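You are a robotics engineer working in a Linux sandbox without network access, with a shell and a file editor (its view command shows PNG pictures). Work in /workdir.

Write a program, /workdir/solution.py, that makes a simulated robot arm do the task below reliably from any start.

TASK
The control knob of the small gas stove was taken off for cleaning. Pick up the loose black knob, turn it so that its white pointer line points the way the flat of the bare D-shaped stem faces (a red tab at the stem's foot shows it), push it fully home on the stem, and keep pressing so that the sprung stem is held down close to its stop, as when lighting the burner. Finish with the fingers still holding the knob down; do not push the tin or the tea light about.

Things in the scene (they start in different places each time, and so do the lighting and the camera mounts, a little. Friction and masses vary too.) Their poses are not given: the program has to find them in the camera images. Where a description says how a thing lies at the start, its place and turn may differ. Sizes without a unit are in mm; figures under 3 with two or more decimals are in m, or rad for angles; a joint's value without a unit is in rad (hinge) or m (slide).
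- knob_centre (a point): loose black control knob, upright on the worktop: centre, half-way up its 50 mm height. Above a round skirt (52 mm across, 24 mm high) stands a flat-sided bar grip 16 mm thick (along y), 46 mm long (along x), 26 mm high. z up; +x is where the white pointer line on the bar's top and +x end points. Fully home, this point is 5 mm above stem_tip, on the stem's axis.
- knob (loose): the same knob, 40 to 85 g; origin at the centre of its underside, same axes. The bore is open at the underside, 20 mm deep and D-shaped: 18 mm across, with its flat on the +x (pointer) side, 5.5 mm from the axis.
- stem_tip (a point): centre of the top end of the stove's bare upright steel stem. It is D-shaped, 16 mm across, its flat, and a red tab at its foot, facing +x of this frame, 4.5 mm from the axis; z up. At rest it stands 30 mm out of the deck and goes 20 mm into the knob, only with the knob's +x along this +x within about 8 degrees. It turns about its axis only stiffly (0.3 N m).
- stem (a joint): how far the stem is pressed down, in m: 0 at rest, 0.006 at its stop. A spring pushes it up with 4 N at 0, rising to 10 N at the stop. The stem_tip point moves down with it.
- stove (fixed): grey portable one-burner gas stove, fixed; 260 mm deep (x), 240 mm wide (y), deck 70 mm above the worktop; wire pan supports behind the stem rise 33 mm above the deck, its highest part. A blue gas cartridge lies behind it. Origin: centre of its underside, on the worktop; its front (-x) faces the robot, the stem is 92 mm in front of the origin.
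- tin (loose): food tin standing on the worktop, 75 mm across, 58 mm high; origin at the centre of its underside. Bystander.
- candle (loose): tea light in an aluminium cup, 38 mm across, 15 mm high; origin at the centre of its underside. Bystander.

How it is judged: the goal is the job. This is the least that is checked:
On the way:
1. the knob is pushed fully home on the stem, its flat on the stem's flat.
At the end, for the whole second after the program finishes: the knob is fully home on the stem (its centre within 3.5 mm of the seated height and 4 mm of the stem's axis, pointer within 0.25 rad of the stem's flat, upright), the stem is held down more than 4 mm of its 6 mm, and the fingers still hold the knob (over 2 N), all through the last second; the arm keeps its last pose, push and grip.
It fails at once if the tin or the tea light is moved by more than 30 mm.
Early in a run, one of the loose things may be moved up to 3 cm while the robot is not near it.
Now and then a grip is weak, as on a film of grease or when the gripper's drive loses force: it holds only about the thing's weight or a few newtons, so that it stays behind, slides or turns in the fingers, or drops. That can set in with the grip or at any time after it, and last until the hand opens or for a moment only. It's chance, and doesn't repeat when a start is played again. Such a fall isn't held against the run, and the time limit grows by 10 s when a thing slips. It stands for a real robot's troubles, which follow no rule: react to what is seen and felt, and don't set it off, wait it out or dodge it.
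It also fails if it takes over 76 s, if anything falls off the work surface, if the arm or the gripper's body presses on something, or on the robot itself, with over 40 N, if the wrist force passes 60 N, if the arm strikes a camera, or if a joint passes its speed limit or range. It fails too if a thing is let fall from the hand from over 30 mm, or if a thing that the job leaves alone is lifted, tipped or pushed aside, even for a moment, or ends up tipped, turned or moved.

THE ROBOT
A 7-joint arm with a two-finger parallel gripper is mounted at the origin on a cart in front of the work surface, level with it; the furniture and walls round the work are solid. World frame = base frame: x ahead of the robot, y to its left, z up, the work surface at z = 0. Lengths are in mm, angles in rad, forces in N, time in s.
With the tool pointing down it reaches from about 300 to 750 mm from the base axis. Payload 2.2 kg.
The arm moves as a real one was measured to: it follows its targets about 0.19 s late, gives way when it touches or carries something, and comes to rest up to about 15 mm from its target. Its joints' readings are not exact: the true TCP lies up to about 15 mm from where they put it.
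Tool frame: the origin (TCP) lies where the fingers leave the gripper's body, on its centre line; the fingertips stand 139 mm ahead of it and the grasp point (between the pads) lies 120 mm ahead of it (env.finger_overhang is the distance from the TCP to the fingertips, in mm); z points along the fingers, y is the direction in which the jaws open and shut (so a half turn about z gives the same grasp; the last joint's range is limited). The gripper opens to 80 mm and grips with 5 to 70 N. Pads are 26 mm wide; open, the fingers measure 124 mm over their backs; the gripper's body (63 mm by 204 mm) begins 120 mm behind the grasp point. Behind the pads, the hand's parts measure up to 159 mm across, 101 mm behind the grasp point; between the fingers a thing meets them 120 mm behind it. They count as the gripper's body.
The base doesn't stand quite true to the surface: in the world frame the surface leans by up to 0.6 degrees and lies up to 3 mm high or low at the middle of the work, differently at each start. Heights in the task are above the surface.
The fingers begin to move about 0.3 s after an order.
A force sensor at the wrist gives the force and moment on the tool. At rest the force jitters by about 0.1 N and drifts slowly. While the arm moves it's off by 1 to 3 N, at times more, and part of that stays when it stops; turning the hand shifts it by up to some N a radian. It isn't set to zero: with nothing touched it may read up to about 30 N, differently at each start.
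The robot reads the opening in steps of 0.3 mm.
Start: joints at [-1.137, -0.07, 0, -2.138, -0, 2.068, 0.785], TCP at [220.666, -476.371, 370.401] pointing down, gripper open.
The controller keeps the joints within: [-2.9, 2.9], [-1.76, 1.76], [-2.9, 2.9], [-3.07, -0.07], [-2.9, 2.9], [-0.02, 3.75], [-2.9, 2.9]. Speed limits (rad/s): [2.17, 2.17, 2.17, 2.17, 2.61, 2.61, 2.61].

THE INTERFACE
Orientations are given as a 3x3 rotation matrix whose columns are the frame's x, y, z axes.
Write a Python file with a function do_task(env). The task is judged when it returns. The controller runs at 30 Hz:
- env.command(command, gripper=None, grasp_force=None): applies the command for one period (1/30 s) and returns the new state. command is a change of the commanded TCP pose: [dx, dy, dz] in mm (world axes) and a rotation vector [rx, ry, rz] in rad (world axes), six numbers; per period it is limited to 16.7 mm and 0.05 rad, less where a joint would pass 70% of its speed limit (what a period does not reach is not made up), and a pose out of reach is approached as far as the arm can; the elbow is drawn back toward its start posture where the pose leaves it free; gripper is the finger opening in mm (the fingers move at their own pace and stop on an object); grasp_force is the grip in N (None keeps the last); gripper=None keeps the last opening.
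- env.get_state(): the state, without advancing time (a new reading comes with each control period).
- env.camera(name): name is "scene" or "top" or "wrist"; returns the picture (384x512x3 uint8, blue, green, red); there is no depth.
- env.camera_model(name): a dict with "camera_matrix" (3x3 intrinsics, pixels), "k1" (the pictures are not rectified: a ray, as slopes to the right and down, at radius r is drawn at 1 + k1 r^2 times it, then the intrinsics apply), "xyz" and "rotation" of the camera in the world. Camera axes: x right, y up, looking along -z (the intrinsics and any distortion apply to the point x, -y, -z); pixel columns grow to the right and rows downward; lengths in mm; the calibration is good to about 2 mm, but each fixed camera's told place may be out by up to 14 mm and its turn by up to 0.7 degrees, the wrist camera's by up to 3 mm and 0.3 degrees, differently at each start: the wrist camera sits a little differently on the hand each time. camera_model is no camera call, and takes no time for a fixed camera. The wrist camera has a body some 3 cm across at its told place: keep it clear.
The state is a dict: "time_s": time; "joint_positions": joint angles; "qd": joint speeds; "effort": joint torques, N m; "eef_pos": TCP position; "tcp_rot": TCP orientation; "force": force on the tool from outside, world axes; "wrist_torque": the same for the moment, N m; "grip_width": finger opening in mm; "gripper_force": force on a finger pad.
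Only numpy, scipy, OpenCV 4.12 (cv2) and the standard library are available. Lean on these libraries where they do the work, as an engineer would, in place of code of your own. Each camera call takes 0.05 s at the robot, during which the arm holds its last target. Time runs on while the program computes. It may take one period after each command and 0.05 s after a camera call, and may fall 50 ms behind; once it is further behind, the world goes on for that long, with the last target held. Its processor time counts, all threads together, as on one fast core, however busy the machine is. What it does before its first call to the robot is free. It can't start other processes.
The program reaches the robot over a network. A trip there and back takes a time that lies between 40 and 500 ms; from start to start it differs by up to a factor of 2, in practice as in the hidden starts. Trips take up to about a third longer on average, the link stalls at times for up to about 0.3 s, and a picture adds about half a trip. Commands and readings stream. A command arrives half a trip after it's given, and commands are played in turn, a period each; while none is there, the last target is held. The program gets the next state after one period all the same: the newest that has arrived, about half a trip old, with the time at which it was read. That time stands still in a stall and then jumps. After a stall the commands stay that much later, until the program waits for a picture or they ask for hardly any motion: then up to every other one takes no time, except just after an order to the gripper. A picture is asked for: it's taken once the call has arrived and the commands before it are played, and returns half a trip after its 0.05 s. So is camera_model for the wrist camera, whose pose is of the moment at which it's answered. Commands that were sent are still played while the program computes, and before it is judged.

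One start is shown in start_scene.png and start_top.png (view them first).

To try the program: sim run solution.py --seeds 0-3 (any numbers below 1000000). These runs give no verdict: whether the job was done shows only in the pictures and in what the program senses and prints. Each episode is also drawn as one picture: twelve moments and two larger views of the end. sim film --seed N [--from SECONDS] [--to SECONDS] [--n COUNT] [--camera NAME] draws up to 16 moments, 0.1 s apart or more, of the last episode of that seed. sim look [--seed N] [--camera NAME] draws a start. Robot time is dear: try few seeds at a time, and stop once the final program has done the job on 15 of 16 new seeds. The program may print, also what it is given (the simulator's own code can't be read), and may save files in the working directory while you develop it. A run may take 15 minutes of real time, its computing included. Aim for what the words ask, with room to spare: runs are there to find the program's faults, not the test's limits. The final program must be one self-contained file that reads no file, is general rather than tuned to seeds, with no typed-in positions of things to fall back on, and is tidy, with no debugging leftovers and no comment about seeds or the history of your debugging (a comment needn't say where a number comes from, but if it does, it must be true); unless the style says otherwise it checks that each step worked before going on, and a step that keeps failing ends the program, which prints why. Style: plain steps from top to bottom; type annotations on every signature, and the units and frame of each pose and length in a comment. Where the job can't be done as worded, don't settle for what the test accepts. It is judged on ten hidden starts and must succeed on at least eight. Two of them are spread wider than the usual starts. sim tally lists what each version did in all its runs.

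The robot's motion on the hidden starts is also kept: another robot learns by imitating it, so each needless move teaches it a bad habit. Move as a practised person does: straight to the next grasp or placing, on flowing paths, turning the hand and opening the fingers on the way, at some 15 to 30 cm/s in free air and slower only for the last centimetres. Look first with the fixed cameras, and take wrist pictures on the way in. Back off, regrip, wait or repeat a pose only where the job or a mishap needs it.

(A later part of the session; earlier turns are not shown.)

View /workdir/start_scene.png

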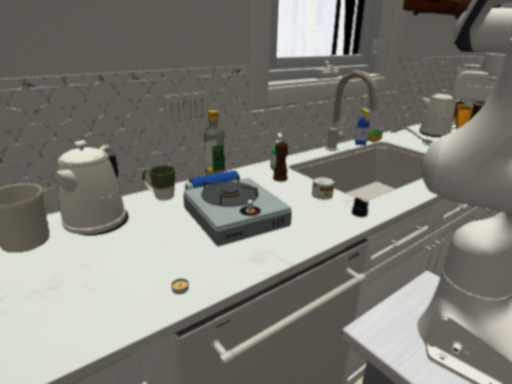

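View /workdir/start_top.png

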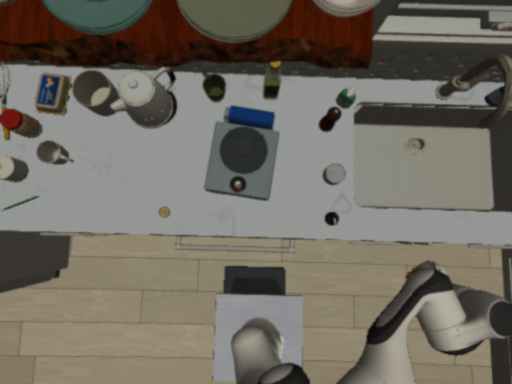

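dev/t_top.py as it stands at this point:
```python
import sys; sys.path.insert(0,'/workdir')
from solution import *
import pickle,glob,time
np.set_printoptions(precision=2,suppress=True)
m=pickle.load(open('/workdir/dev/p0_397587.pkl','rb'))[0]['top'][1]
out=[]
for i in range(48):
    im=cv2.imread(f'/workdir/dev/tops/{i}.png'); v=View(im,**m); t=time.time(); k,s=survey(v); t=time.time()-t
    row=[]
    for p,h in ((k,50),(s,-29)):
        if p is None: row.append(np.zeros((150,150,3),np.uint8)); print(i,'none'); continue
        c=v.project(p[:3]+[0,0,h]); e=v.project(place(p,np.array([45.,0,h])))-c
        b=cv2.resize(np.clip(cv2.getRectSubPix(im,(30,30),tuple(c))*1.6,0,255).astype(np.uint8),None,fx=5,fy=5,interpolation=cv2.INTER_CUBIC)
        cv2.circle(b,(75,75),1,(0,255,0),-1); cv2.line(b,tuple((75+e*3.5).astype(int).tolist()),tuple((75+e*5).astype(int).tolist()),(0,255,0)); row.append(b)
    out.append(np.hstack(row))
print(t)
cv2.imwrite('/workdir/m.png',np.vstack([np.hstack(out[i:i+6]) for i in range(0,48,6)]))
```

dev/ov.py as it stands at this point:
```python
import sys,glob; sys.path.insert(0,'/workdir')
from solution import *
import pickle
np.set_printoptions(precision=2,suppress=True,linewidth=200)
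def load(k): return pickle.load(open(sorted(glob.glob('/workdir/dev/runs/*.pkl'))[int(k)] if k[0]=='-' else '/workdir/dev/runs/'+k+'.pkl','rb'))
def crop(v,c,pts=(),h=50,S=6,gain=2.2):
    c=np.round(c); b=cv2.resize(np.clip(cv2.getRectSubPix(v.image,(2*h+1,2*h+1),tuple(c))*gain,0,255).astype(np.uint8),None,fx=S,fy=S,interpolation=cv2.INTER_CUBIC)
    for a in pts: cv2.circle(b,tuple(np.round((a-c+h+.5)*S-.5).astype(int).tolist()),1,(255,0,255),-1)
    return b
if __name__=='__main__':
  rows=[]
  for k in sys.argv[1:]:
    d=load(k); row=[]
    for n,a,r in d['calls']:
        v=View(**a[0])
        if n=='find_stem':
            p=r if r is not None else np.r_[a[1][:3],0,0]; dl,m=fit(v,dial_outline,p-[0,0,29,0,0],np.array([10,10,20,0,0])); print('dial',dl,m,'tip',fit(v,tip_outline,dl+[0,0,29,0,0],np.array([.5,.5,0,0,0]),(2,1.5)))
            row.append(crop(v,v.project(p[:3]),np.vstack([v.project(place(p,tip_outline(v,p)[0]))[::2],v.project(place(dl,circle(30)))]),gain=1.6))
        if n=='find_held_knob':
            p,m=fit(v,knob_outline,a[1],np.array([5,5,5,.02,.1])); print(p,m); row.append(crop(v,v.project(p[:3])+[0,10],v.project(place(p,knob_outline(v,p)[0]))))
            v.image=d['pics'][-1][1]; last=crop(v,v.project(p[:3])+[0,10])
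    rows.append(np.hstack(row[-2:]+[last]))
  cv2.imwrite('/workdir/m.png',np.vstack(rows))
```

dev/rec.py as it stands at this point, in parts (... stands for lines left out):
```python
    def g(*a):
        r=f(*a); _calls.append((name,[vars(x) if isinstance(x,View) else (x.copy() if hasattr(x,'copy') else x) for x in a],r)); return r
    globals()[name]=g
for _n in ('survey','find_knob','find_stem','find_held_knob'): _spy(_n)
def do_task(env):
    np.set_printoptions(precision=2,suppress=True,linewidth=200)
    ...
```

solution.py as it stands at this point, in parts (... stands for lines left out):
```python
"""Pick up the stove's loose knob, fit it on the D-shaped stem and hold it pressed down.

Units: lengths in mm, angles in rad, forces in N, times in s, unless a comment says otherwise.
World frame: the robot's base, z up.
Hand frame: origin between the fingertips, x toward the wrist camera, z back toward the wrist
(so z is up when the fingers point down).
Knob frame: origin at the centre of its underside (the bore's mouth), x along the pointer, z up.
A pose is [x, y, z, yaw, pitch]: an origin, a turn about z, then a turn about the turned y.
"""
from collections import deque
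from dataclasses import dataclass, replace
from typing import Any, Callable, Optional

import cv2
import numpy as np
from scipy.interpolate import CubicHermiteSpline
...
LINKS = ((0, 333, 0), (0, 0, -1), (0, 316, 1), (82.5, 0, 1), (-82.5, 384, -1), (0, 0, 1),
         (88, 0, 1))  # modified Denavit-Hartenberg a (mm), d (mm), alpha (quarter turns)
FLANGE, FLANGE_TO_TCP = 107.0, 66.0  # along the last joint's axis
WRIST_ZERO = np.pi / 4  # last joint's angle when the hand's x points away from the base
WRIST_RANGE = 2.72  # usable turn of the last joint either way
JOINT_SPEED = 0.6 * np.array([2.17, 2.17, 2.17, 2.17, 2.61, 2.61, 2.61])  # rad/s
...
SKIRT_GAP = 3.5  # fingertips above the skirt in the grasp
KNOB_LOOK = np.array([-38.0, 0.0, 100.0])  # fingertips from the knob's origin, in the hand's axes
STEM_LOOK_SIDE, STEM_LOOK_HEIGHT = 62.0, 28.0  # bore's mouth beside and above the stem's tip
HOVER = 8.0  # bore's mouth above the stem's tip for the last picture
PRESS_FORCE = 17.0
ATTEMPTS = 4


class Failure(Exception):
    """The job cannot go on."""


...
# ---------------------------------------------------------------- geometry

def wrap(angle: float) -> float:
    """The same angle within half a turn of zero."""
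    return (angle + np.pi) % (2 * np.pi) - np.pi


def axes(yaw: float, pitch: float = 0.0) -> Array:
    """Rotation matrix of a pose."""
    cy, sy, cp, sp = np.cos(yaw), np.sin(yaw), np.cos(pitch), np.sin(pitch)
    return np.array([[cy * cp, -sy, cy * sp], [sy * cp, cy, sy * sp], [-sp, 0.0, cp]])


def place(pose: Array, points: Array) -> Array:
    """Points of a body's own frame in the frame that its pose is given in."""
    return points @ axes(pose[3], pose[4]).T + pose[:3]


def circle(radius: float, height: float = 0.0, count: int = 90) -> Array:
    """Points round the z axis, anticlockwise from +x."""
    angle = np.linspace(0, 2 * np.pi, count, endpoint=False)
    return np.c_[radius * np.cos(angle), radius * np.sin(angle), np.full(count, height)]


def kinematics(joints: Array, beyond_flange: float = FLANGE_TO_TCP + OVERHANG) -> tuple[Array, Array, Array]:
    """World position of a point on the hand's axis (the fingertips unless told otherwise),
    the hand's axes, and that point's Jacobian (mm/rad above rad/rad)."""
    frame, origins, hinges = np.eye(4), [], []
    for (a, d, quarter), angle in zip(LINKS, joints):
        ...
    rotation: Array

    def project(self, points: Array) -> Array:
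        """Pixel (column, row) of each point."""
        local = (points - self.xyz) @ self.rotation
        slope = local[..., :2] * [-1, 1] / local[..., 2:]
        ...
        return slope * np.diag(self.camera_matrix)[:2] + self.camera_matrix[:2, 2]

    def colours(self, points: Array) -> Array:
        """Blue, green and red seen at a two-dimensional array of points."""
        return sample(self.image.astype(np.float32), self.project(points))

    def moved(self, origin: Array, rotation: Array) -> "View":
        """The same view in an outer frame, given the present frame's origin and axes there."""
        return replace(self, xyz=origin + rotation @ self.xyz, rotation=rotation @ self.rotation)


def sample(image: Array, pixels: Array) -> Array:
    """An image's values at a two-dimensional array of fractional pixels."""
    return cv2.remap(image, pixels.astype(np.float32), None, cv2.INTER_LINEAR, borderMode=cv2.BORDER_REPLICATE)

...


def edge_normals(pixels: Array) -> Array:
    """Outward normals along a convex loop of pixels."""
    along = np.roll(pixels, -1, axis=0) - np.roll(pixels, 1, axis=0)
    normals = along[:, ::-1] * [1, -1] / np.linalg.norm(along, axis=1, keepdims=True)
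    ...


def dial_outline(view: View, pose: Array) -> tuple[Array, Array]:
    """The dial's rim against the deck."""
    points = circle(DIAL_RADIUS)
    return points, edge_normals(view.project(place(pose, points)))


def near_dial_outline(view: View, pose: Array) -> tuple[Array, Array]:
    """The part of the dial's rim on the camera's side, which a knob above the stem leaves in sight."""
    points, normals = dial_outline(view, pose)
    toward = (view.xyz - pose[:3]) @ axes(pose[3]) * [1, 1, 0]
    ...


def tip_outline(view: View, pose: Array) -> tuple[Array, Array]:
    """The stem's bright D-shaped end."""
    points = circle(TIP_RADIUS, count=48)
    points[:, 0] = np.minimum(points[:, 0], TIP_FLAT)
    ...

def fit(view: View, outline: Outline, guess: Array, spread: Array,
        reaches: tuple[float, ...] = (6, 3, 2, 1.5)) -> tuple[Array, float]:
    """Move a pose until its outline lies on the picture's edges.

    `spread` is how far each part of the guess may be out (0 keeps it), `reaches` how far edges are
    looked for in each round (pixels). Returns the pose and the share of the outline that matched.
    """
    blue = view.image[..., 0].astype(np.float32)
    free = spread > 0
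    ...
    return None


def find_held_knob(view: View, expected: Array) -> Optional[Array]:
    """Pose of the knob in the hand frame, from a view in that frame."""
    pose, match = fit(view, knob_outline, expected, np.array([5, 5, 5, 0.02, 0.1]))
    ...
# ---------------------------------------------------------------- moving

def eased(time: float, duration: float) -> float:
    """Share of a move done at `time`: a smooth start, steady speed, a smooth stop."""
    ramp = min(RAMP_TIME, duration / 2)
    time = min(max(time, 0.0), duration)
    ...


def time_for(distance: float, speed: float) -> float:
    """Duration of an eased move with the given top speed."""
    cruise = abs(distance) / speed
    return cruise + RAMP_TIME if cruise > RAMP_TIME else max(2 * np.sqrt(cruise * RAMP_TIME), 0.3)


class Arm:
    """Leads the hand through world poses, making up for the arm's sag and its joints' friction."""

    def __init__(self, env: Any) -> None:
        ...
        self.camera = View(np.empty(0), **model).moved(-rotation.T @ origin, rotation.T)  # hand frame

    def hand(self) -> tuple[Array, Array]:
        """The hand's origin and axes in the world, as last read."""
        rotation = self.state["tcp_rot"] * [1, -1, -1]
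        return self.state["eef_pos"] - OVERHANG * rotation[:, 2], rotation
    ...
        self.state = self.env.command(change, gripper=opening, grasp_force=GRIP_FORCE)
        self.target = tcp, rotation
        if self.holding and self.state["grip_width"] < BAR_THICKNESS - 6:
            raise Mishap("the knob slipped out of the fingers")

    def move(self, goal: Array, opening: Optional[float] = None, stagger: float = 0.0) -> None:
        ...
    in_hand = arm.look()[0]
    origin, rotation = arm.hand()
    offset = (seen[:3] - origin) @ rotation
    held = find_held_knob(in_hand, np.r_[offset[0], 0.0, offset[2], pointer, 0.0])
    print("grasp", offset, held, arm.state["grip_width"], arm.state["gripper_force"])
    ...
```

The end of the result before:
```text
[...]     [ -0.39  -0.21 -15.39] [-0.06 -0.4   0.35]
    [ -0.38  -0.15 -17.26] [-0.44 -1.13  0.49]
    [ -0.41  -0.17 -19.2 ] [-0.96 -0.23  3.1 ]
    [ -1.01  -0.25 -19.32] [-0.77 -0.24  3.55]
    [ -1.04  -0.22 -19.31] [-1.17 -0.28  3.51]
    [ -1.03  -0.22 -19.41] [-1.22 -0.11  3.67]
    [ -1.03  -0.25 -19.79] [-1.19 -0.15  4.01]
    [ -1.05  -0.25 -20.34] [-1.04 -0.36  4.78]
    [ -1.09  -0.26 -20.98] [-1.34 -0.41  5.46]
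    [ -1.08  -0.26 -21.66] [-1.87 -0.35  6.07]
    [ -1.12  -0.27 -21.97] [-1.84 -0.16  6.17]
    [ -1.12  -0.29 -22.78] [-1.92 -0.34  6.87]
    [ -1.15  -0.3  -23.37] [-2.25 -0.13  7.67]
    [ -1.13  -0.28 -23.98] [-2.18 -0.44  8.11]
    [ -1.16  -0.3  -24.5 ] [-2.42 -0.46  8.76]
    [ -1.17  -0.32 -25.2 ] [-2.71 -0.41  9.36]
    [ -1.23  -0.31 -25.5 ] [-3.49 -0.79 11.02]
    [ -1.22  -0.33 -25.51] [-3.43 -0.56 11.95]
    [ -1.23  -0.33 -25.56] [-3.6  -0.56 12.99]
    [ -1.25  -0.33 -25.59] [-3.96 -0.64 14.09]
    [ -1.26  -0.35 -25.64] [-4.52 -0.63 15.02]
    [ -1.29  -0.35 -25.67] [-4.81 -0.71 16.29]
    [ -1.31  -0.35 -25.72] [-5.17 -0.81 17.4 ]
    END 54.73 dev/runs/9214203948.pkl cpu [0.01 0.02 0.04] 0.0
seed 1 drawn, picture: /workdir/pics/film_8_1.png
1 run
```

```bash
cd /workdir; cat > solution.py <<'E'
"""Pick up the stove's loose knob, fit it on the D-shaped stem and hold it pressed down.

The overhead camera gives rough poses; wrist pictures on the way in give exact ones. The last
picture shows the stem's dial from straight above, so errors in the joints' readings cancel.

Units: lengths in mm, angles in rad, forces in N, times in s, unless a comment says otherwise.
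World frame: the robot's base, z up.
Hand frame: origin between the fingertips, x toward the wrist camera, z back toward the wrist
(so z is up when the fingers point down).
Knob frame: origin at the centre of its underside (the bore's mouth), x along the pointer, z up.
A pose is [x, y, z, yaw, pitch]: an origin, a turn about z, then a turn about the turned y.
Throughout, `knob`, `dial` and `stem` (its tip at rest, x toward the flat) are world poses,
and `held` is the knob's pose in the hand frame.
"""
from collections import deque
from dataclasses import dataclass, replace
from typing import Any, Callable, Optional

import cv2
import numpy as np
from scipy.interpolate import CubicHermiteSpline
from scipy.ndimage import gaussian_filter1d
from scipy.optimize import least_squares
from scipy.spatial.transform import Rotation

Array = np.ndarray

# The knob (mm, knob frame).
KNOB_HEIGHT, SKIRT_HEIGHT, BORE_DEPTH = 50.0, 24.0, 20.0
SKIRT_PROFILE = ((25.9, 0.0), (25.7, 6.0), (24.2, 21.0), (22.5, 24.0))  # radius, height
BAR_LENGTH, BAR_THICKNESS = 46.0, 16.0
LINE_START, LINE_END, LINE_HALF_WIDTH = -1.3, 22.0, 3.0  # the white line on the bar's top

# The stove (mm).
DECK_HEIGHT = 70.0  # above the worktop
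DIAL_RADIUS = 30.0  # the black disc on the deck round the stem
STEM_HEIGHT, STEM_TRAVEL = 29.0, 6.0  # tip above the dial's face; travel to the stop
TIP_RADIUS, TIP_FLAT = 6.8, 4.4  # the stem's end face inside its chamfer, from the axis

# The robot.
PERIOD = 1 / 30  # s
OVERHANG = 139.0  # mm from the TCP to the fingertips
START_POSE = np.array([220.666, -476.371, 370.401 - OVERHANG, -1.137, 0.0])  # hand in the world
LINKS = ((0, 333, 0), (0, 0, -1), (0, 316, 1), (82.5, 0, 1), (-82.5, 384, -1), (0, 0, 1),
         (88, 0, 1))  # modified Denavit-Hartenberg a (mm), d (mm), alpha (quarter turns)
FLANGE, FLANGE_TO_TCP = 107.0, 66.0  # mm along the last joint's axis
WRIST_ZERO = np.pi / 4  # the last joint's angle when the hand's x points away from the base
WRIST_RANGE = 2.72  # rad of the last joint that are used either way
JOINT_SPEED = 0.6 * np.array([2.17, 2.17, 2.17, 2.17, 2.61, 2.61, 2.61])  # rad/s that are used
EDGE_BIAS = 0.2  # pixels by which light spreads into dark in a wrist picture

# A spring-and-friction model of how the arm follows its target.
JOINT_SPRING = np.diag([40.0, 30.0, 50.0, 25.0, 35.0, 25.0, 10.0])  # N m/rad
FLANGE_SPRING = np.diag([4e-4] * 3 + [15.0] * 3)  # N m/mm^2 (that is 0.4 N/mm), N m/rad
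JOINT_FRICTION = np.array([0.5, 0.9, 0.4, 0.72, 0.85, 0.72, 0.27])  # N m
JOINT_LOAD = np.array([0.0, 0.0, 0.0, -0.6, 0.0, -0.12, 0.0])  # N m that the springs must carry
ELBOW_RETURN = 0.022  # share of the third joint's angle that the controller takes back per period
PUSH_STIFFNESS = 0.6  # N per mm that the hand is held above its target
REPLY_PERIODS = 12  # from a command until its effect shows in the readings

# The plan.
REACH = (300.0, 790.0)  # mm from the base axis within which things are looked for
TRAVEL_SPEED, CLIMB_SPEED, TURN_SPEED, RAMP_TIME = 260.0, 180.0, 1.35, 0.5  # mm/s, mm/s, rad/s, s
OPENING = 40.0  # mm between the fingers on the way to a grasp
GRIP_FORCE, WEAK_GRIP, PRESS_FORCE = 45.0, 15.0, 17.0  # N
GRASP_HEIGHT = SKIRT_HEIGHT + 4.0  # mm, fingertips above the knob's origin
KNOB_LOOK = np.array([-38.0, 0.0, 100.0])  # mm, fingertips from the knob's origin, hand axes
WIDE_LOOK = np.array([-55.0, 0.0, 185.0])  # mm, fingertips from a point on the worktop, hand axes
STEM_LOOK = np.array([-62.0, 0.0, 28.0])  # mm, bore's mouth from the stem's tip, x along the way in
HOVER = 9.0  # mm, bore's mouth above the stem's tip for the last picture
AIMS = ((0, 0), (0, 0), (1.5, 0), (-1.5, 0), (0, 1.5), (0, -1.5))  # mm off the stem's axis, stem axes, per try
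PICK_UPS = 4  # tries


class Failure(Exception):
    """The job cannot go on."""


class Mishap(Exception):
    """The knob is not properly in the hand, and has to be found and picked up again."""


# ---------------------------------------------------------------- geometry

def wrap(angle: float) -> float:
    """The same angle within half a turn of zero."""
    return (angle + np.pi) % (2 * np.pi) - np.pi


def axes(yaw: float, pitch: float = 0.0) -> Array:
    """Rotation matrix of a pose."""
    cy, sy, cp, sp = np.cos(yaw), np.sin(yaw), np.cos(pitch), np.sin(pitch)
    return np.array([[cy * cp, -sy, cy * sp], [sy * cp, cy, sy * sp], [-sp, 0.0, cp]])


def place(pose: Array, points: Array) -> Array:
    """Points of a body's own frame in the frame that its pose is given in."""
    return points @ axes(pose[3], pose[4]).T + pose[:3]


def raised(pose: Array, height: float) -> Array:
    """The pose moved along z by `height` mm."""
    return pose + [0, 0, height, 0, 0]


def circle(radius: float, height: float = 0.0, count: int = 90) -> Array:
    """Points round the z axis, anticlockwise from +x."""
    angle = np.linspace(0, 2 * np.pi, count, endpoint=False)
    return np.c_[radius * np.cos(angle), radius * np.sin(angle), np.full(count, height)]


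def kinematics(joints: Array, beyond_flange: float = FLANGE_TO_TCP + OVERHANG) -> tuple[Array, Array, Array]:
    """World position of a point on the hand's axis (the fingertips unless told otherwise),
    the hand's axes, and that point's Jacobian (mm/rad above rad/rad)."""
    frame, origins, hinges = np.eye(4), [], []
    for (a, d, quarter), angle in zip(LINKS, joints):
        ca, sa, c, s = 1 - abs(quarter), quarter, np.cos(angle), np.sin(angle)
        frame = frame @ np.array([[c, -s, 0, a], [s * ca, c * ca, -sa, -d * sa],
                                  [s * sa, c * sa, ca, d * ca], [0, 0, 0, 1]])
        origins.append(frame[:3, 3])
        hinges.append(frame[:3, 2])
    point = frame[:3, 3] + (FLANGE + beyond_flange) * frame[:3, 2]
    jacobian = np.vstack([np.cross(hinges, point - np.array(origins)).T, np.array(hinges).T])
    return point, frame[:3, :3] @ axes(-WRIST_ZERO) * [1, -1, -1], jacobian


# ---------------------------------------------------------------- seeing

@dataclass
class View:
    """A picture and its camera. Points and poses are in mm, in the frame of `xyz` and `rotation`."""
    image: Array
    camera_matrix: Array
    k1: float
    xyz: Array
    rotation: Array

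    def project(self, points: Array) -> Array:
        """Pixel (column, row) of each point."""
        local = (points - self.xyz) @ self.rotation
        slope = local[..., :2] * [-1, 1] / local[..., 2:]
        slope = slope * (1 + self.k1 * np.sum(slope ** 2, axis=-1, keepdims=True))
        return slope * np.diag(self.camera_matrix)[:2] + self.camera_matrix[:2, 2]

    def colours(self, points: Array) -> Array:
        """Blue, green and red seen at a two-dimensional array of points."""
        return sample(self.image.astype(np.float32), self.project(points))

    def moved(self, origin: Array, rotation: Array) -> "View":
        """The same view in an outer frame, given the present frame's origin and axes there."""
        return replace(self, xyz=origin + rotation @ self.xyz, rotation=rotation @ self.rotation)


def sample(image: Array, pixels: Array) -> Array:
    """An image's values at a two-dimensional array of fractional pixels."""
    return cv2.remap(image, pixels.astype(np.float32), None, cv2.INTER_LINEAR, borderMode=cv2.BORDER_REPLICATE)


def dark_discs(view: View, centre: Array, half_side: float, radius: float, cell: float = 2.0) -> list[Array]:
    """Centres of dark discs in a level square about `centre`, clearest first; `cell` is the grid's pitch (mm)."""
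    steps = np.arange(-half_side - radius, half_side + radius, cell)
    grid = centre + np.stack([*np.meshgrid(steps, steps), np.zeros((len(steps),) * 2)], axis=-1)
    shade = cv2.GaussianBlur(np.log(view.colours(grid)[..., 1] + 8), None, 2.0 / cell)
    slope_y, slope_x = np.gradient(shade, cell)
    scale = np.hypot(slope_x, slope_y) + 0.03
    # The score is the share of a circle along which the picture gets lighter outward.
    cells = int(radius / cell)
    x, y = np.meshgrid(*[np.arange(-cells - 3, cells + 4) * cell] * 2)
    distance = np.hypot(x, y) + 1e-9
    rim = np.exp(-0.5 * ((distance - radius) / 2.0) ** 2)
    rim /= rim.sum() * distance
    score = cv2.filter2D(slope_x / scale, -1, rim * x) + cv2.filter2D(slope_y / scale, -1, rim * y)
    peaks = (score == cv2.dilate(score, np.ones((cells | 1, cells | 1)))) & (score > 0.25)
    return list(grid[peaks][np.argsort(-score[peaks])])


def tab_direction(view: View, centre: Array) -> Optional[float]:
    """Yaw of the red tab about a dial's centre; None if there is no tab."""
    rings = np.stack([circle(radius, 1.0, 180) for radius in np.arange(14.0, 23.0)])
    colours = view.colours(centre + rings)
    redness = np.clip(colours[..., 2] - 1.6 * colours[..., :2].max(axis=-1) - 4, 0, None)
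    if np.count_nonzero(redness) < 12:
        return None
    x, y, _ = np.tensordot(redness, rings, 2)
    return float(np.arctan2(y, x))


def rough_knob(view: View, origin: Array) -> Array:
    """Pose of an upright knob at `origin`, turned to where its white line shows."""
    rings = np.stack([circle(radius, KNOB_HEIGHT, 72) for radius in np.arange(4.0, 15.0)])
    brightness = view.colours(origin + rings)[..., 0].min(axis=0)
    return np.r_[origin, np.argmax(gaussian_filter1d(brightness, 2, mode="wrap")) * 2 * np.pi / 72, 0.0]


def survey(view: View) -> tuple[Optional[Array], Optional[Array]]:
    """Rough world poses of the knob and the stem from the overhead picture: the dial has a red tab, the knob none."""
    knob = stem = None
    for spot in dark_discs(view, np.array([REACH[1] / 2, 0.0, KNOB_HEIGHT / 3]), 600.0, 27.0, 3.0):
        if not REACH[0] < np.hypot(*spot[:2]) < REACH[1]:
            continue
        on_deck = spot + (view.xyz - spot) * (DECK_HEIGHT - spot[2]) / (view.xyz[2] - spot[2])
        flat = tab_direction(view, on_deck)
        if flat is not None and stem is None:
            stem = raised(np.r_[on_deck, flat, 0.0], STEM_HEIGHT)
        elif flat is None and knob is None:
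            knob = rough_knob(view, np.r_[spot[:2], 0.0])
    return knob, stem


# An outline gives, for a pose, points of the body's own frame that lie on a visible edge,
# and for each the direction in the picture from the edge's dark side to its light side.
Outline = Callable[[View, Array], tuple[Array, Array]]
LINE_ALONG = np.linspace(LINE_START + 2, LINE_END - 2, 12)  # mm, x of points on the white line's sides
LINE_ACROSS = np.linspace(-1.5, 1.5, 5)  # mm, y of points on its inner end
LINE_POINTS = 2 * len(LINE_ALONG) + len(LINE_ACROSS)


def outward(pixels: Array) -> Array:
    """Outward normals along a convex loop of pixels."""
    along = np.roll(pixels, -1, axis=0) - np.roll(pixels, 1, axis=0)
    normals = along[:, ::-1] * [1, -1] / np.linalg.norm(along, axis=1, keepdims=True)
    return normals * np.sign(np.sum(normals * (pixels - pixels.mean(axis=0)), axis=1, keepdims=True))


def dial_outline(view: View, pose: Array) -> tuple[Array, Array]:
    """The dial's rim against the deck."""
    points = circle(DIAL_RADIUS)
    return points, outward(view.project(place(pose, points)))


def near_dial_outline(view: View, pose: Array) -> tuple[Array, Array]:
    """The part of the dial's rim on the camera's side, which a knob above the stem leaves in sight."""
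    points, normals = dial_outline(view, pose)
    toward = (view.xyz - pose[:3]) @ axes(pose[3]) * [1, 1, 0]
    near = points @ toward > 0.15 * DIAL_RADIUS * np.linalg.norm(toward)
    return points[near], normals[near]


def tip_outline(view: View, pose: Array) -> tuple[Array, Array]:
    """The stem's bright D-shaped end."""
    points = circle(TIP_RADIUS, count=48)
    points[:, 0] = np.minimum(points[:, 0], TIP_FLAT)
    return points, -outward(view.project(place(pose, points)))


def knob_outline(view: View, pose: Array) -> tuple[Array, Array]:
    """The skirt's silhouette where the bar does not hide it, then LINE_POINTS on the white line's edges."""
    skirt = np.vstack([circle(radius, height) for radius, height in SKIRT_PROFILE])
    pixels = view.project(place(pose, skirt))
    rim = cv2.convexHull(pixels.astype(np.float32), returnPoints=False)[:, 0]
    corners = np.array([[x * BAR_LENGTH / 2, y * BAR_THICKNESS / 2, z]
                        for x in (-1, 1) for y in (-1, 1) for z in (SKIRT_HEIGHT, KNOB_HEIGHT)])
    bar = cv2.convexHull(view.project(place(pose, corners)).astype(np.float32))
    clear = np.array([cv2.pointPolygonTest(bar, tuple(pixel), True) < -1.5 for pixel in pixels[rim]])
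    points, normals = [skirt[rim][clear]], [outward(pixels[rim])[clear]]
    for x, y, inward in ((LINE_ALONG, LINE_HALF_WIDTH, (0, -1, 0)), (LINE_ALONG, -LINE_HALF_WIDTH, (0, 1, 0)),
                         (LINE_START, LINE_ACROSS, (1, 0, 0))):
        edge = np.stack(np.broadcast_arrays(x, y, KNOB_HEIGHT), axis=1)
        step = view.project(place(pose, edge + inward)) - view.project(place(pose, edge))
        points.append(edge)
        normals.append(step / np.linalg.norm(step, axis=1, keepdims=True))
    return np.vstack(points), np.vstack(normals)


def find_edges(view: View, pixels: Array, normals: Array, reach: float) -> tuple[Array, Array]:
    """The steepest rise in blue within `reach` pixels along each normal, and whether it is a clear edge."""
    offsets = np.arange(-reach - 1, reach + 1.1, 0.25)
    lines = pixels[:, None] + normals[:, None] * offsets[:, None]
    blue = sample(view.image[..., 0].astype(np.float32), lines)
    rise = 4 * gaussian_filter1d(blue, 2.5, axis=1, order=1, mode="nearest")  # levels per pixel
    rows, best = np.arange(len(pixels)), rise[:, 4:-4].argmax(axis=1) + 4
    before, peak, after = (rise[rows, best + k] for k in (-1, 0, 1))
    fraction = np.clip(0.5 * (after - before) / np.maximum(2 * peak - before - after, 1e-6), -1, 1)
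    return lines[rows, best] + normals * (0.25 * fraction[:, None] + EDGE_BIAS), peak > 5


def fit(view: View, outline: Outline, guess: Array, spread: tuple[float, ...],
        reaches: tuple[float, ...] = (6, 3, 2, 1.5)) -> tuple[Array, Array]:
    """Move a pose until its outline lies on the picture's edges.

    `spread` is how far each part of the guess may be out (0 keeps it), `reaches` how far edges are
    looked for in each round (pixels). Returns the pose and which of the outline's points matched.
    """
    basis = np.diag(spread)[:, np.nonzero(spread)[0]]
    shift = np.zeros(basis.shape[1])
    for reach in reaches:
        pose = guess + basis @ shift
        points, normals = outline(view, pose)
        edges, clear = find_edges(view, view.project(place(pose, points)), normals, reach)
        if np.count_nonzero(clear) < 12:
            return guess, np.zeros(len(points), bool)

        def misfit(trial: Array) -> Array:
            """Distances from the clear edges (pixels), then a light pull toward the guess."""
            pixels = view.project(place(guess + basis @ trial, points))
            return np.r_[np.sum((pixels - edges) * normals, axis=1) * clear, 0.3 * trial]

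        result = least_squares(misfit, shift, loss="cauchy", f_scale=reach / 5, max_nfev=12, ftol=1e-3)
        shift = result.x
    return guess + basis @ shift, clear & (np.abs(result.fun[:len(points)]) < 0.6)


def is_knob(matched: Array, skirt_share: float) -> bool:
    """Whether most of the white line and the given share of the skirt matched."""
    return bool(matched[-LINE_POINTS:].mean() > 0.6 and matched[:-LINE_POINTS].mean() > skirt_share)


def find_knob(view: View, near: Array, half_side: float) -> Optional[Array]:
    """World pose of the upright knob in a wrist picture, looked for round the world point `near`."""
    middle = np.array([0, 0, SKIRT_HEIGHT / 2])
    for spot in dark_discs(view, near + middle, half_side, SKIRT_PROFILE[0][0])[:3]:
        knob, matched = fit(view, knob_outline, rough_knob(view, spot - middle), (10, 10, 20, 0.5, 0))
        if is_knob(matched, 0.55) and abs(knob[2] - near[2]) < 30:
            return knob
    return None


def find_held_knob(view: View, held: Array) -> Optional[Array]:
    """The knob's pose in the hand frame, from a view in that frame; it may have slid or swung from `held`."""
    pinch = np.array([0, 0, (GRASP_HEIGHT + KNOB_HEIGHT) / 2])  # knob frame
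    best, most = None, 0.0
    for slide in (0, 6, 12):
        for swing in (0, 0.15, -0.15, 0.3, -0.3):
            origin = place(held, pinch) - axes(held[3], held[4] + swing) @ pinch - [0, 0, slide]
            pose, matched = fit(view, knob_outline, np.r_[origin, held[3], held[4] + swing], (5, 5, 5, 0.02, 0.1))
            if is_knob(matched, 0.3) and matched.mean() > most:
                best, most = pose, matched.mean()
            if most > 0.62 and matched[-len(LINE_ACROSS):].all():
                return best
    return best


def find_dial(view: View, stem: Array) -> tuple[Optional[Array], float]:
    """World pose of the dial in a wrist picture, looked for round `stem`, and the share of its rim in sight."""
    for spot in dark_discs(view, raised(stem, -STEM_HEIGHT)[:3], 70.0, DIAL_RADIUS)[:3]:
        dial, matched = fit(view, dial_outline, np.r_[spot, 0.0, 0.0], (10, 10, 20, 0, 0))
        flat = tab_direction(view, dial[:3])
        if matched.mean() > 0.45 and flat is not None:
            return np.r_[dial[:3], flat, 0.0], float(matched.mean())
    return None, 0.0


def find_tip(view: View, dial: Array) -> Array:
    """World pose of the stem's tip, which may lean a little off the dial's centre."""
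    upright = raised(dial, STEM_HEIGHT)
    stem, matched = fit(view, tip_outline, upright, (0.5, 0.5, 0, 0, 0), (2, 1.5))
    return stem if matched.mean() > 0.75 else upright


# ---------------------------------------------------------------- moving

def eased(time: float, duration: float) -> float:
    """Share of a move done at `time`: a smooth start, steady speed, a smooth stop."""
    ramp = min(RAMP_TIME, duration / 2)
    time = min(max(time, 0.0), duration)
    if time > duration / 2:
        return 1 - eased(duration - time, duration)
    covered = time - ramp / 2 if time > ramp else (time - ramp / np.pi * np.sin(np.pi * time / ramp)) / 2
    return covered / (duration - ramp)


def time_for(distance: float, speed: float) -> float:
    """Duration of an eased move with the given top speed."""
    cruise = abs(distance) / speed
    return cruise + RAMP_TIME if cruise > RAMP_TIME else max(2 * np.sqrt(cruise * RAMP_TIME), 0.3)


class Arm:
    """Leads the hand through world poses, making up for the arm's sag and its joints' friction."""

    def __init__(self, env: Any) -> None:
        """Start from the robot's start pose and note where the wrist camera sits on the hand."""
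        self.env = env
        self.pose = START_POSE.copy()  # where the hand is wanted, world
        self.lean = np.zeros(7)  # which way each joint is being led, -1 to 1
        self.lead = np.zeros(6)  # shift (mm) and rotation vector that overcome sag and friction, world axes
        self.target = raised(START_POSE, OVERHANG)[:3], axes(START_POSE[3])  # last sent TCP and hand axes, world
        self.carrying = False  # while set, losing the knob interrupts any move
        model = env.camera_model("wrist")
        self.state = env.get_state()
        self.lifts = deque([self.state["force"][2]], 5)  # the latest upward forces on the hand
        origin, rotation = self.hand()
        self.camera = View(np.empty(0), **model).moved(-rotation.T @ origin, rotation.T)  # hand frame

    def hand(self) -> tuple[Array, Array]:
        """The hand's origin and axes in the world, as last read."""
        rotation = self.state["tcp_rot"] * [1, -1, -1]
        return self.state["eef_pos"] - OVERHANG * rotation[:, 2], rotation

    def in_world(self, point: Array) -> Array:
        """A point of the hand frame in the world, as last read."""
        origin, rotation = self.hand()
        return origin + rotation @ point

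    def lift(self) -> float:
        """The upward force on the hand, smoothed; it includes the sensor's offset."""
        return float(np.median(self.lifts))

    def is_empty(self) -> bool:
        """Whether the fingers have closed further than the bar would let them."""
        return self.state["grip_width"] < BAR_THICKNESS - 6

    def twist_to(self, pose: Array) -> Array:
        """Shift (mm) and rotation vector from the wanted pose to another, world axes."""
        change = pose - self.pose
        return np.r_[change[:3], change[4] * axes(pose[3])[:, 1] + [0, 0, change[3]]]

    def step(self, pose: Array, opening: Optional[float] = None) -> None:
        """One control period toward a world pose of the hand; `opening` (mm) is an order to the fingers."""
        joints = self.state["joint_positions"]
        origin, turned, jacobian = kinematics(joints)
        inverse, at_flange = np.linalg.pinv(jacobian), kinematics(joints, 0.0)[2]
        # Each joint is led the way it has to go next: along the path, and out of any error it is stuck in.
        behind = np.r_[pose[:3] - origin, Rotation.from_matrix(axes(pose[3], pose[4]) @ turned.T).as_rotvec()]
        elbow = -ELBOW_RETURN * joints[2] * (np.eye(7) - inverse @ jacobian)[:, 2]
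        self.lean = np.clip(self.lean + (inverse @ (self.twist_to(pose) + 0.02 * behind) + elbow) / 0.002, -1, 1)
        spring = JOINT_SPRING + at_flange.T @ FLANGE_SPRING @ at_flange
        self.lead += 0.4 * (jacobian @ np.linalg.solve(spring, JOINT_FRICTION * self.lean + JOINT_LOAD) - self.lead)

        rotation = Rotation.from_rotvec(self.lead[3:]).as_matrix() @ axes(pose[3], pose[4])
        tcp = pose[:3] + self.lead[:3] + OVERHANG * rotation[:, 2]
        change = np.r_[tcp - self.target[0], Rotation.from_matrix(rotation @ self.target[1].T).as_rotvec()]
        self.state = self.env.command(change, gripper=opening, grasp_force=None if opening is None else GRIP_FORCE)
        self.pose, self.target = pose.copy(), (tcp, rotation)
        self.lifts.append(self.state["force"][2])
        if self.carrying and self.is_empty():
            self.carrying = False
            raise Mishap("the knob slipped out of the fingers")

    def move(self, goal: Array, opening: Optional[float] = None, stagger: float = 0.0) -> None:
        """One flowing move to a world pose. A rise starts `stagger` s before the rest; a descent ends that much after."""
        start, change, free = self.pose.copy(), goal - self.pose, self.lift()
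        level = max(time_for(np.linalg.norm(change[:2]), TRAVEL_SPEED), time_for(np.abs(change[3:]).max(), TURN_SPEED))
        upright = time_for(change[2], CLIMB_SPEED)
        total = max(level + stagger, upright)
        level_start, upright_start = (stagger, 0.0) if change[2] > 0 else (0.0, total - upright)

        def pose_at(time: float) -> Array:
            """The hand's world pose at a time along the move."""
            share = np.full(5, eased(time - level_start, total - stagger))
            share[2] = eased(time - upright_start, upright)
            return start + share * change

        time = 0.0
        while time < total:
            inverse = np.linalg.pinv(kinematics(self.state["joint_positions"])[2])
            haste = np.abs(inverse @ self.twist_to(pose_at(time + PERIOD))) / (JOINT_SPEED * PERIOD)
            time += PERIOD / max(1.0, haste.max())
            self.step(pose_at(time), opening)
            opening = None
            if not self.carrying and change[2] < 0 and self.lift() - free > 12:
                raise Mishap("the fingers came down on something")

    def wait(self, done: Callable[[], bool], opening: Optional[float] = None) -> None:
        """Hold the pose, after any order to the fingers, until `done` says so or 1.5 s have passed."""
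        if opening is not None:
            self.step(self.pose, opening)
        for _ in range(45):
            if done():
                return
            self.step(self.pose)

    def open(self) -> None:
        """Let go of the bar."""
        self.carrying = False
        self.wait(lambda: self.state["grip_width"] > BAR_THICKNESS + 4, OPENING)

    def speed(self) -> float:
        """How fast the fingertips and things 100 mm from them move at most (mm/s)."""
        velocity = kinematics(self.state["joint_positions"])[2] @ self.state["qd"]
        return float(np.linalg.norm(velocity[:3]) + 100 * np.linalg.norm(velocity[3:]))

    def look(self, slower_than: float = 90.0) -> tuple[View, View]:
        """A wrist picture once the hand is slow enough (mm/s): in the hand frame and in the world frame."""
        self.wait(lambda: self.speed() < slower_than)
        before = self.state
        in_hand = replace(self.camera, image=self.env.camera("wrist"))
        self.state = after = self.env.get_state()
        # The link's delays put the picture about six tenths of the way between the two readings.
        span = max(after["time_s"] - before["time_s"], PERIOD)
        path = CubicHermiteSpline([0, span], [before["joint_positions"], after["joint_positions"]],
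                                  [before["qd"], after["qd"]])
        return in_hand, in_hand.moved(*kinematics(path(0.62 * span))[:2])


# ---------------------------------------------------------------- planning

def middle_yaw(pose: Array) -> float:
    """The hand's yaw above a world pose when the last joint is in the middle of its range."""
    return float(np.arctan2(pose[1], pose[0]) + WRIST_ZERO)


def fitting_yaw(stem: Array, pointer: float) -> float:
    """The hand's world yaw that lays the pointer, given by its yaw in the hand, along the stem's flat."""
    return middle_yaw(stem) + wrap(stem[3] - pointer - middle_yaw(stem))


def choose_grasp(arm: Arm, knob: Array, stem: Array) -> tuple[float, float]:
    """The hand's world yaw for the grasp and the pointer's yaw in the hand (0 or pi), for the least turning.

    Where the wrist's range falls a little short of the bar, the closing fingers turn the knob the rest.
    """
    options = []
    for half_turns in range(-3, 4):
        square, pointer = wrap(knob[3]) + half_turns * np.pi, np.pi * (half_turns % 2)
        grasp = float(np.clip(square, middle_yaw(knob) - WRIST_RANGE, middle_yaw(knob) + WRIST_RANGE))
        fitting = fitting_yaw(stem, pointer)
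        if abs(fitting - middle_yaw(stem)) < WRIST_RANGE - 0.08:
            turning = abs(grasp - arm.pose[3]) + abs(fitting - grasp)
            options.append((turning + 25 * abs(grasp - square), grasp, pointer))
    return min(options)[1:]


def hand_pose(knob: Array, held: Array) -> Array:
    """World pose of the hand that holds the knob upright at the world pose `knob`."""
    yaw, pitch = fitting_yaw(knob, held[3]), -held[4] * np.cos(held[3])
    return np.r_[knob[:3] - axes(yaw, pitch) @ held[:3], yaw, pitch]


def is_sound(held: Optional[Array]) -> bool:
    """Whether the knob sits deep, central and straight enough in the fingers to be fitted."""
    return held is not None and held[2] > -SKIRT_HEIGHT - 10 and abs(held[0]) < 14 and abs(held[4]) < 0.3


# ---------------------------------------------------------------- the steps

def approach_knob(arm: Arm, knob: Array, stem: Array) -> Array:
    """Bring the hand close above the roughly known knob and return its exact world pose."""
    yaw, _ = choose_grasp(arm, knob, stem)
    arm.move(np.r_[knob[:3] + axes(yaw) @ KNOB_LOOK, yaw, 0.0], OPENING, stagger=0.1)
    seen = find_knob(arm.look()[1], knob[:3], 90.0)
    if seen is None:
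        raise Mishap("the knob is not in clear sight")
    return seen


def grasp_knob(arm: Arm, knob: Array, stem: Array) -> Array:
    """Take the knob by its bar and return its pose in the hand."""
    yaw, pointer = choose_grasp(arm, knob, stem)
    askew = abs(wrap(knob[3] - yaw - pointer))
    arm.move(np.r_[raised(knob, GRASP_HEIGHT)[:3], yaw, 0.0], OPENING + 25 * askew, stagger=0.3)
    arm.wait(lambda: arm.state["grip_width"] < BAR_THICKNESS + 8, opening=0.0)
    in_hand = arm.look()[0]
    origin, rotation = arm.hand()
    x, _, z = (knob[:3] - origin) @ rotation  # hand frame; the fingers centre the knob in y
    held = None if arm.is_empty() else find_held_knob(in_hand, np.array([x, 0.0, z, pointer, 0.0]))
    if not is_sound(held):
        raise Mishap("the fingers did not close squarely on the bar")
    arm.carrying = True
    return held


def carry_to_stem(arm: Arm, stem: Array, held: Array) -> tuple[Array, Array, Optional[Array]]:
    """Carry the knob to just short of the stem. Returns the dial, the stem and the knob in the hand as seen there."""
    way_in, yaw = stem[:2] - arm.pose[:2], fitting_yaw(stem, held[3])
    bearing = np.clip(wrap(np.arctan2(way_in[1], way_in[0]) - yaw), -0.9, 0.9)  # keeps the dial in front of the knob
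    beside = np.r_[axes(yaw + bearing) @ STEM_LOOK, 0.0, 0.0]  # from the stem, world axes
    higher = 0.0  # mm
    for _ in range(4):
        arm.move(raised(hand_pose(stem + beside, held), higher), stagger=0.45)
        in_hand, in_world = arm.look()
        dial, in_sight = find_dial(in_world, stem)
        if dial is None:
            higher += 50.0
            continue
        stem, seen_held = find_tip(in_world, dial), find_held_knob(in_hand, held)
        if (in_sight > 0.8 and not higher) or not is_sound(seen_held):
            return dial, stem, seen_held
        held, higher = seen_held, 0.0
    raise Failure("the wrist camera does not get a clear view of the stem")


def set_down(arm: Arm, knob: Array, held: Array) -> None:
    """Lower the knob onto the world place `knob` that it came from, until it is felt to stand."""
    yaw = np.clip(arm.pose[3], middle_yaw(knob) - WRIST_RANGE, middle_yaw(knob) + WRIST_RANGE)
    arm.move(np.r_[knob[:3] - axes(yaw) @ held[:3] + [0, 0, 25], yaw, 0.0], stagger=0.5)
    free = arm.lift()
    for _ in range(50):
        if arm.lift() - free > 4:
            return
        arm.step(raised(arm.pose, -25 * PERIOD))


def hover_over_stem(arm: Arm, dial: Array, stem: Array, held: Array) -> Array:
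    """Bring the bore over the stem and return the stem's world pose as seen from there."""
    arm.move(hand_pose(raised(stem, HOVER), held), stagger=0.1)
    arm.carrying = False  # from here a knob that slips lands on the stem
    seen, matched = fit(arm.look(15.0)[1], near_dial_outline, dial, (5, 5, 0.5, 0, 0), (8, 4, 2, 1.5))
    return stem + seen - dial if matched.mean() > 0.6 else stem


def press_on(arm: Arm, stem: Array, held: Array, free: float) -> bool:
    """Lower the knob onto the stem and press it to the stop; False if it does not get there.

    `free` is the upward force read with nothing touched.
    """
    at_tip = hand_pose(stem, held)
    # All in mm, world axes: the wanted hand from `at_tip`, and the stem's tip from the bore's mouth.
    start, height = arm.pose[:2] - at_tip[:2], arm.pose[2] - at_tip[2]
    error = stem[:3] - arm.in_world(held[:3])
    nudges = deque([start + (error[:2] if error[2] < 0 else 0)] * REPLY_PERIODS, REPLY_PERIODS)
    lowest = -BORE_DEPTH - STEM_TRAVEL - PRESS_FORCE / PUSH_STIFFNESS
    lined_up = error[2] > 0 or np.linalg.norm(error[:2]) < 0.9
    speed, steady, resting = 0.0, 0, 0
    for tick in range(400):
        error, push = stem[:3] - arm.in_world(held[:3]), arm.lift() - free
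        depth = error[2]
        if arm.is_empty() or (push > 7 and depth < BORE_DEPTH - 3):
            return False
        # Above the stem, steer out what is left of the error once the earlier nudges have taken effect.
        if tick > REPLY_PERIODS + 3 and depth < 0:
            nudges.append(nudges[-1] + 0.12 * (error[:2] - nudges[-1] + nudges[0]))
        steady = steady + 1 if tick > REPLY_PERIODS and np.linalg.norm(error[:2]) < 0.8 else 0
        lined_up = lined_up or steady > 2 or tick > 90
        if not lined_up:
            wanted = min(10.0, 3 * max(height - 2, 0))
        else:
            wanted = min(45.0 if depth > 7 else 22.0, 5 * max(height - lowest, 0))
        speed += 0.3 * (wanted - speed)
        height -= speed * PERIOD
        arm.step(at_tip + np.r_[start + (nudges[-1] - start) * eased((tick + 1) * PERIOD, 0.3), height, 0, 0])
        resting = resting + 1 if height < lowest + 2 else 0
        if resting > REPLY_PERIODS:
            if push > PRESS_FORCE - 4:
                return bool(depth > BORE_DEPTH + 1.5)
            lowest -= (PRESS_FORCE - push) / PUSH_STIFFNESS
            if depth > BORE_DEPTH + STEM_TRAVEL + 14:
                return False
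    return False


def regrip_on_stem(arm: Arm, stem: Array, held: Array) -> Array:
    """Take a fresh hold of the knob where it sits on the stem, and return its pose in the hand."""
    held = np.array([0.0, held[1], -GRASP_HEIGHT, held[3], 0.0])
    seated = hand_pose(raised(stem, -BORE_DEPTH), held)
    if arm.pose[2] < seated[2]:
        arm.move(np.r_[arm.pose[:2], seated[2], arm.pose[3:]])
    arm.open()
    arm.move(seated)
    arm.wait(lambda: arm.is_empty() or (arm.state["gripper_force"] > WEAK_GRIP
                                        and arm.state["grip_width"] < BAR_THICKNESS + 2), opening=0.0)
    if arm.is_empty():
        raise Mishap("the knob fell off the stem")
    return held


def fit_and_press(arm: Arm, knob: Array, stem: Array, held: Array) -> None:
    """Take the knob from its place `knob` to the stem and end holding it down; updates `stem` as it is seen."""
    for aim in AIMS:
        dial, stem[:], seen_held = carry_to_stem(arm, stem, held)
        if not is_sound(seen_held):
            set_down(arm, knob, held)
            raise Mishap("the knob shifted too far in the fingers and was set down")
        held = seen_held
        stem[:] = hover_over_stem(arm, dial, stem, held)
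        aimed = np.r_[place(stem, np.array([*aim, 0.0])), stem[3:]]
        free = arm.lift()
        pressed = press_on(arm, aimed, held, free)
        for _ in range(3):
            if not (arm.is_empty() or (pressed and arm.state["gripper_force"] < WEAK_GRIP)):
                break
            print("The grip gave way on the stem; gripping again.")
            held = regrip_on_stem(arm, stem, held)
            pressed = press_on(arm, stem, held, free)
        if pressed:
            if arm.state["gripper_force"] < WEAK_GRIP:
                raise Failure("the knob is held down, but the grip stays weak")
            return
        print("The knob did not go home on the stem; lifting it to look again.")
        arm.carrying = True
        arm.move(np.r_[arm.pose[:2], hand_pose(raised(stem, HOVER), held)[2], arm.pose[3:]])
    raise Failure("the knob does not go onto the stem")


def search_for_knob(arm: Arm, worktop: float) -> Array:
    """Find the knob under the hand or, failing that, with the overhead camera; `worktop` is its world z."""
    near = np.r_[arm.hand()[0][:2], worktop]  # world
    if not arm.is_empty():
        arm.open()
    for overhead in (False, True):
        if overhead:
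            arm.move(START_POSE, stagger=0.3)
            rough, _ = survey(View(arm.env.camera("top"), **arm.env.camera_model("top")))
            if rough is None:
                break
            near[:2] = rough[:2]
        arm.move(np.r_[near + axes(arm.pose[3]) @ WIDE_LOOK, arm.pose[3], 0.0], OPENING, stagger=0.3)
        view = arm.look()[1]
        for level in (0.0, DECK_HEIGHT):
            knob = find_knob(view, near + [0, 0, level], 160.0)
            if knob is not None:
                return knob
    raise Failure("the knob is nowhere to be seen standing upright")


def put_knob_on(env: Any) -> None:
    """The whole job."""
    arm = Arm(env)
    knob, stem = survey(View(env.camera("top"), **env.camera_model("top")))
    if knob is None or stem is None:
        raise Failure("the overhead camera does not show both the knob and the stem")
    for attempt in range(PICK_UPS):
        try:
            if attempt:
                knob = search_for_knob(arm, stem[2] - STEM_HEIGHT - DECK_HEIGHT)
            rough, knob = knob, approach_knob(arm, knob, stem)
            if not attempt:
                # The overhead camera is out by as much at the stem, unless the knob has been moved since.
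                stem[:3] += (knob - rough)[:3] * [0.7, 0.7, 1.0]
            held = grasp_knob(arm, knob, stem)
            fit_and_press(arm, knob, stem, held)
            return
        except Mishap as mishap:
            print(f"Mishap: {mishap}.")
    raise Failure(f"the knob was picked up {PICK_UPS} times in vain")


def do_task(env: Any) -> None:
    """Do the job and say how it ended."""
    try:
        put_knob_on(env)
        print("Done: the knob is home on the stem and held down.")
    except Failure as failure:
        print(f"Stopped: {failure}.")
E
python3 - <<'E'
s=open('/workdir/dev/rec.py').read()
s=s.replace("for _n in ('survey','find_knob','find_stem','find_held_knob'): _spy(_n)","""for _n in ('survey','find_knob','find_dial','find_tip','find_held_knob'): _spy(_n)
def _step(name):
    f=globals()[name]
    def g(arm,*a):
        r=f(arm,*a); extra=''
        if name=='hover_over_stem': extra=('shift',(r-a[1])[:3],'err',r[:3]-arm.in_world(a[2][:3]))
        if name=='press_on': extra=('mouth',(arm.in_world(a[1][:3])-a[0][:3])@axes(a[0][3]),'push %.1f grip %.1f w %.1f'%(arm.lift()-a[2],arm.state['gripper_force'],arm.state['grip_width']),'q7 %.2f'%arm.state['joint_positions'][6])
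        if name=='approach_knob': extra=('rough',a[0])
        print('%.2f'%arm.state['time_s'],name,*([r] if not isinstance(r,tuple) else r[1:]),*extra); return r
    globals()[name]=g
for _n in ('approach_knob','grasp_knob','carry_to_stem','hover_over_stem','press_on','regrip_on_stem','search_for_knob','set_down'): _step(_n)""")
open('/workdir/dev/rec.py','w').write(s)
E
python3 dev/t_top.py; cat > dev/t_held.py <<'E'
from ov import *
import time
rng=np.random.default_rng(0)
for k in sys.argv[1:]:
  for n,a,r in load(k)['calls']:
    if n!='find_held_knob' or r is None: continue
    v=View(**a[0]); p,m=fit(v,knob_outline,r,(5,5,5,.02,.1)); print(p,'match %.2f skirt %.2f line %.2f'%(m.mean(),m[:-29].mean(),m[-29:].mean()),m[-5:].all())
    bad=0;T=0
    for i in range(20):
        sw=rng.uniform(-.3,.3); pin=np.array([0,0,39.]); g=np.r_[place(p,pin)-axes(p[3],p[4]+sw)@pin+[rng.uniform(-3,3),-p[1]*rng.integers(2),rng.uniform(-2,12)],p[3],p[4]+sw]
        t=time.time(); q=find_held_knob(v,g); T=max(T,time.time()-t)
        if q is None or np.abs(q-p)[:3].max()>.8: bad+=1; print('   ',g-p,None if q is None else q-p)
    print(' bad',bad,T)
E
cd dev; python3 t_held.py 9213962505 9214203948
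```

```text
0.03626251220703125
[ -1.23  -0.14 -27.52   3.15   0.02] match 0.71 skirt 0.60 line 1.00 True
 bad 0 0.03092193603515625
[ -2.56   2.57 -26.89   0.01   0.04] match 0.74 skirt 0.65 line 1.00 True
    [-12.48  -2.65  11.43   0.     0.26] [ 0.81 -0.06 -0.43 -0.   -0.16]
    [-2.68 -0.01  9.53  0.    0.04] [ 0.19 -0.05  1.26 -0.    0.01]
 bad 2 0.08788919448852539
[ -2.36   2.59 -27.04   0.01   0.03] match 0.72 skirt 0.61 line 1.00 True
    [ 2.34 -2.56  7.51  0.   -0.11] [ 0.09 -0.06  1.   -0.    0.01]
 bad 1 0.0565950870513916
```

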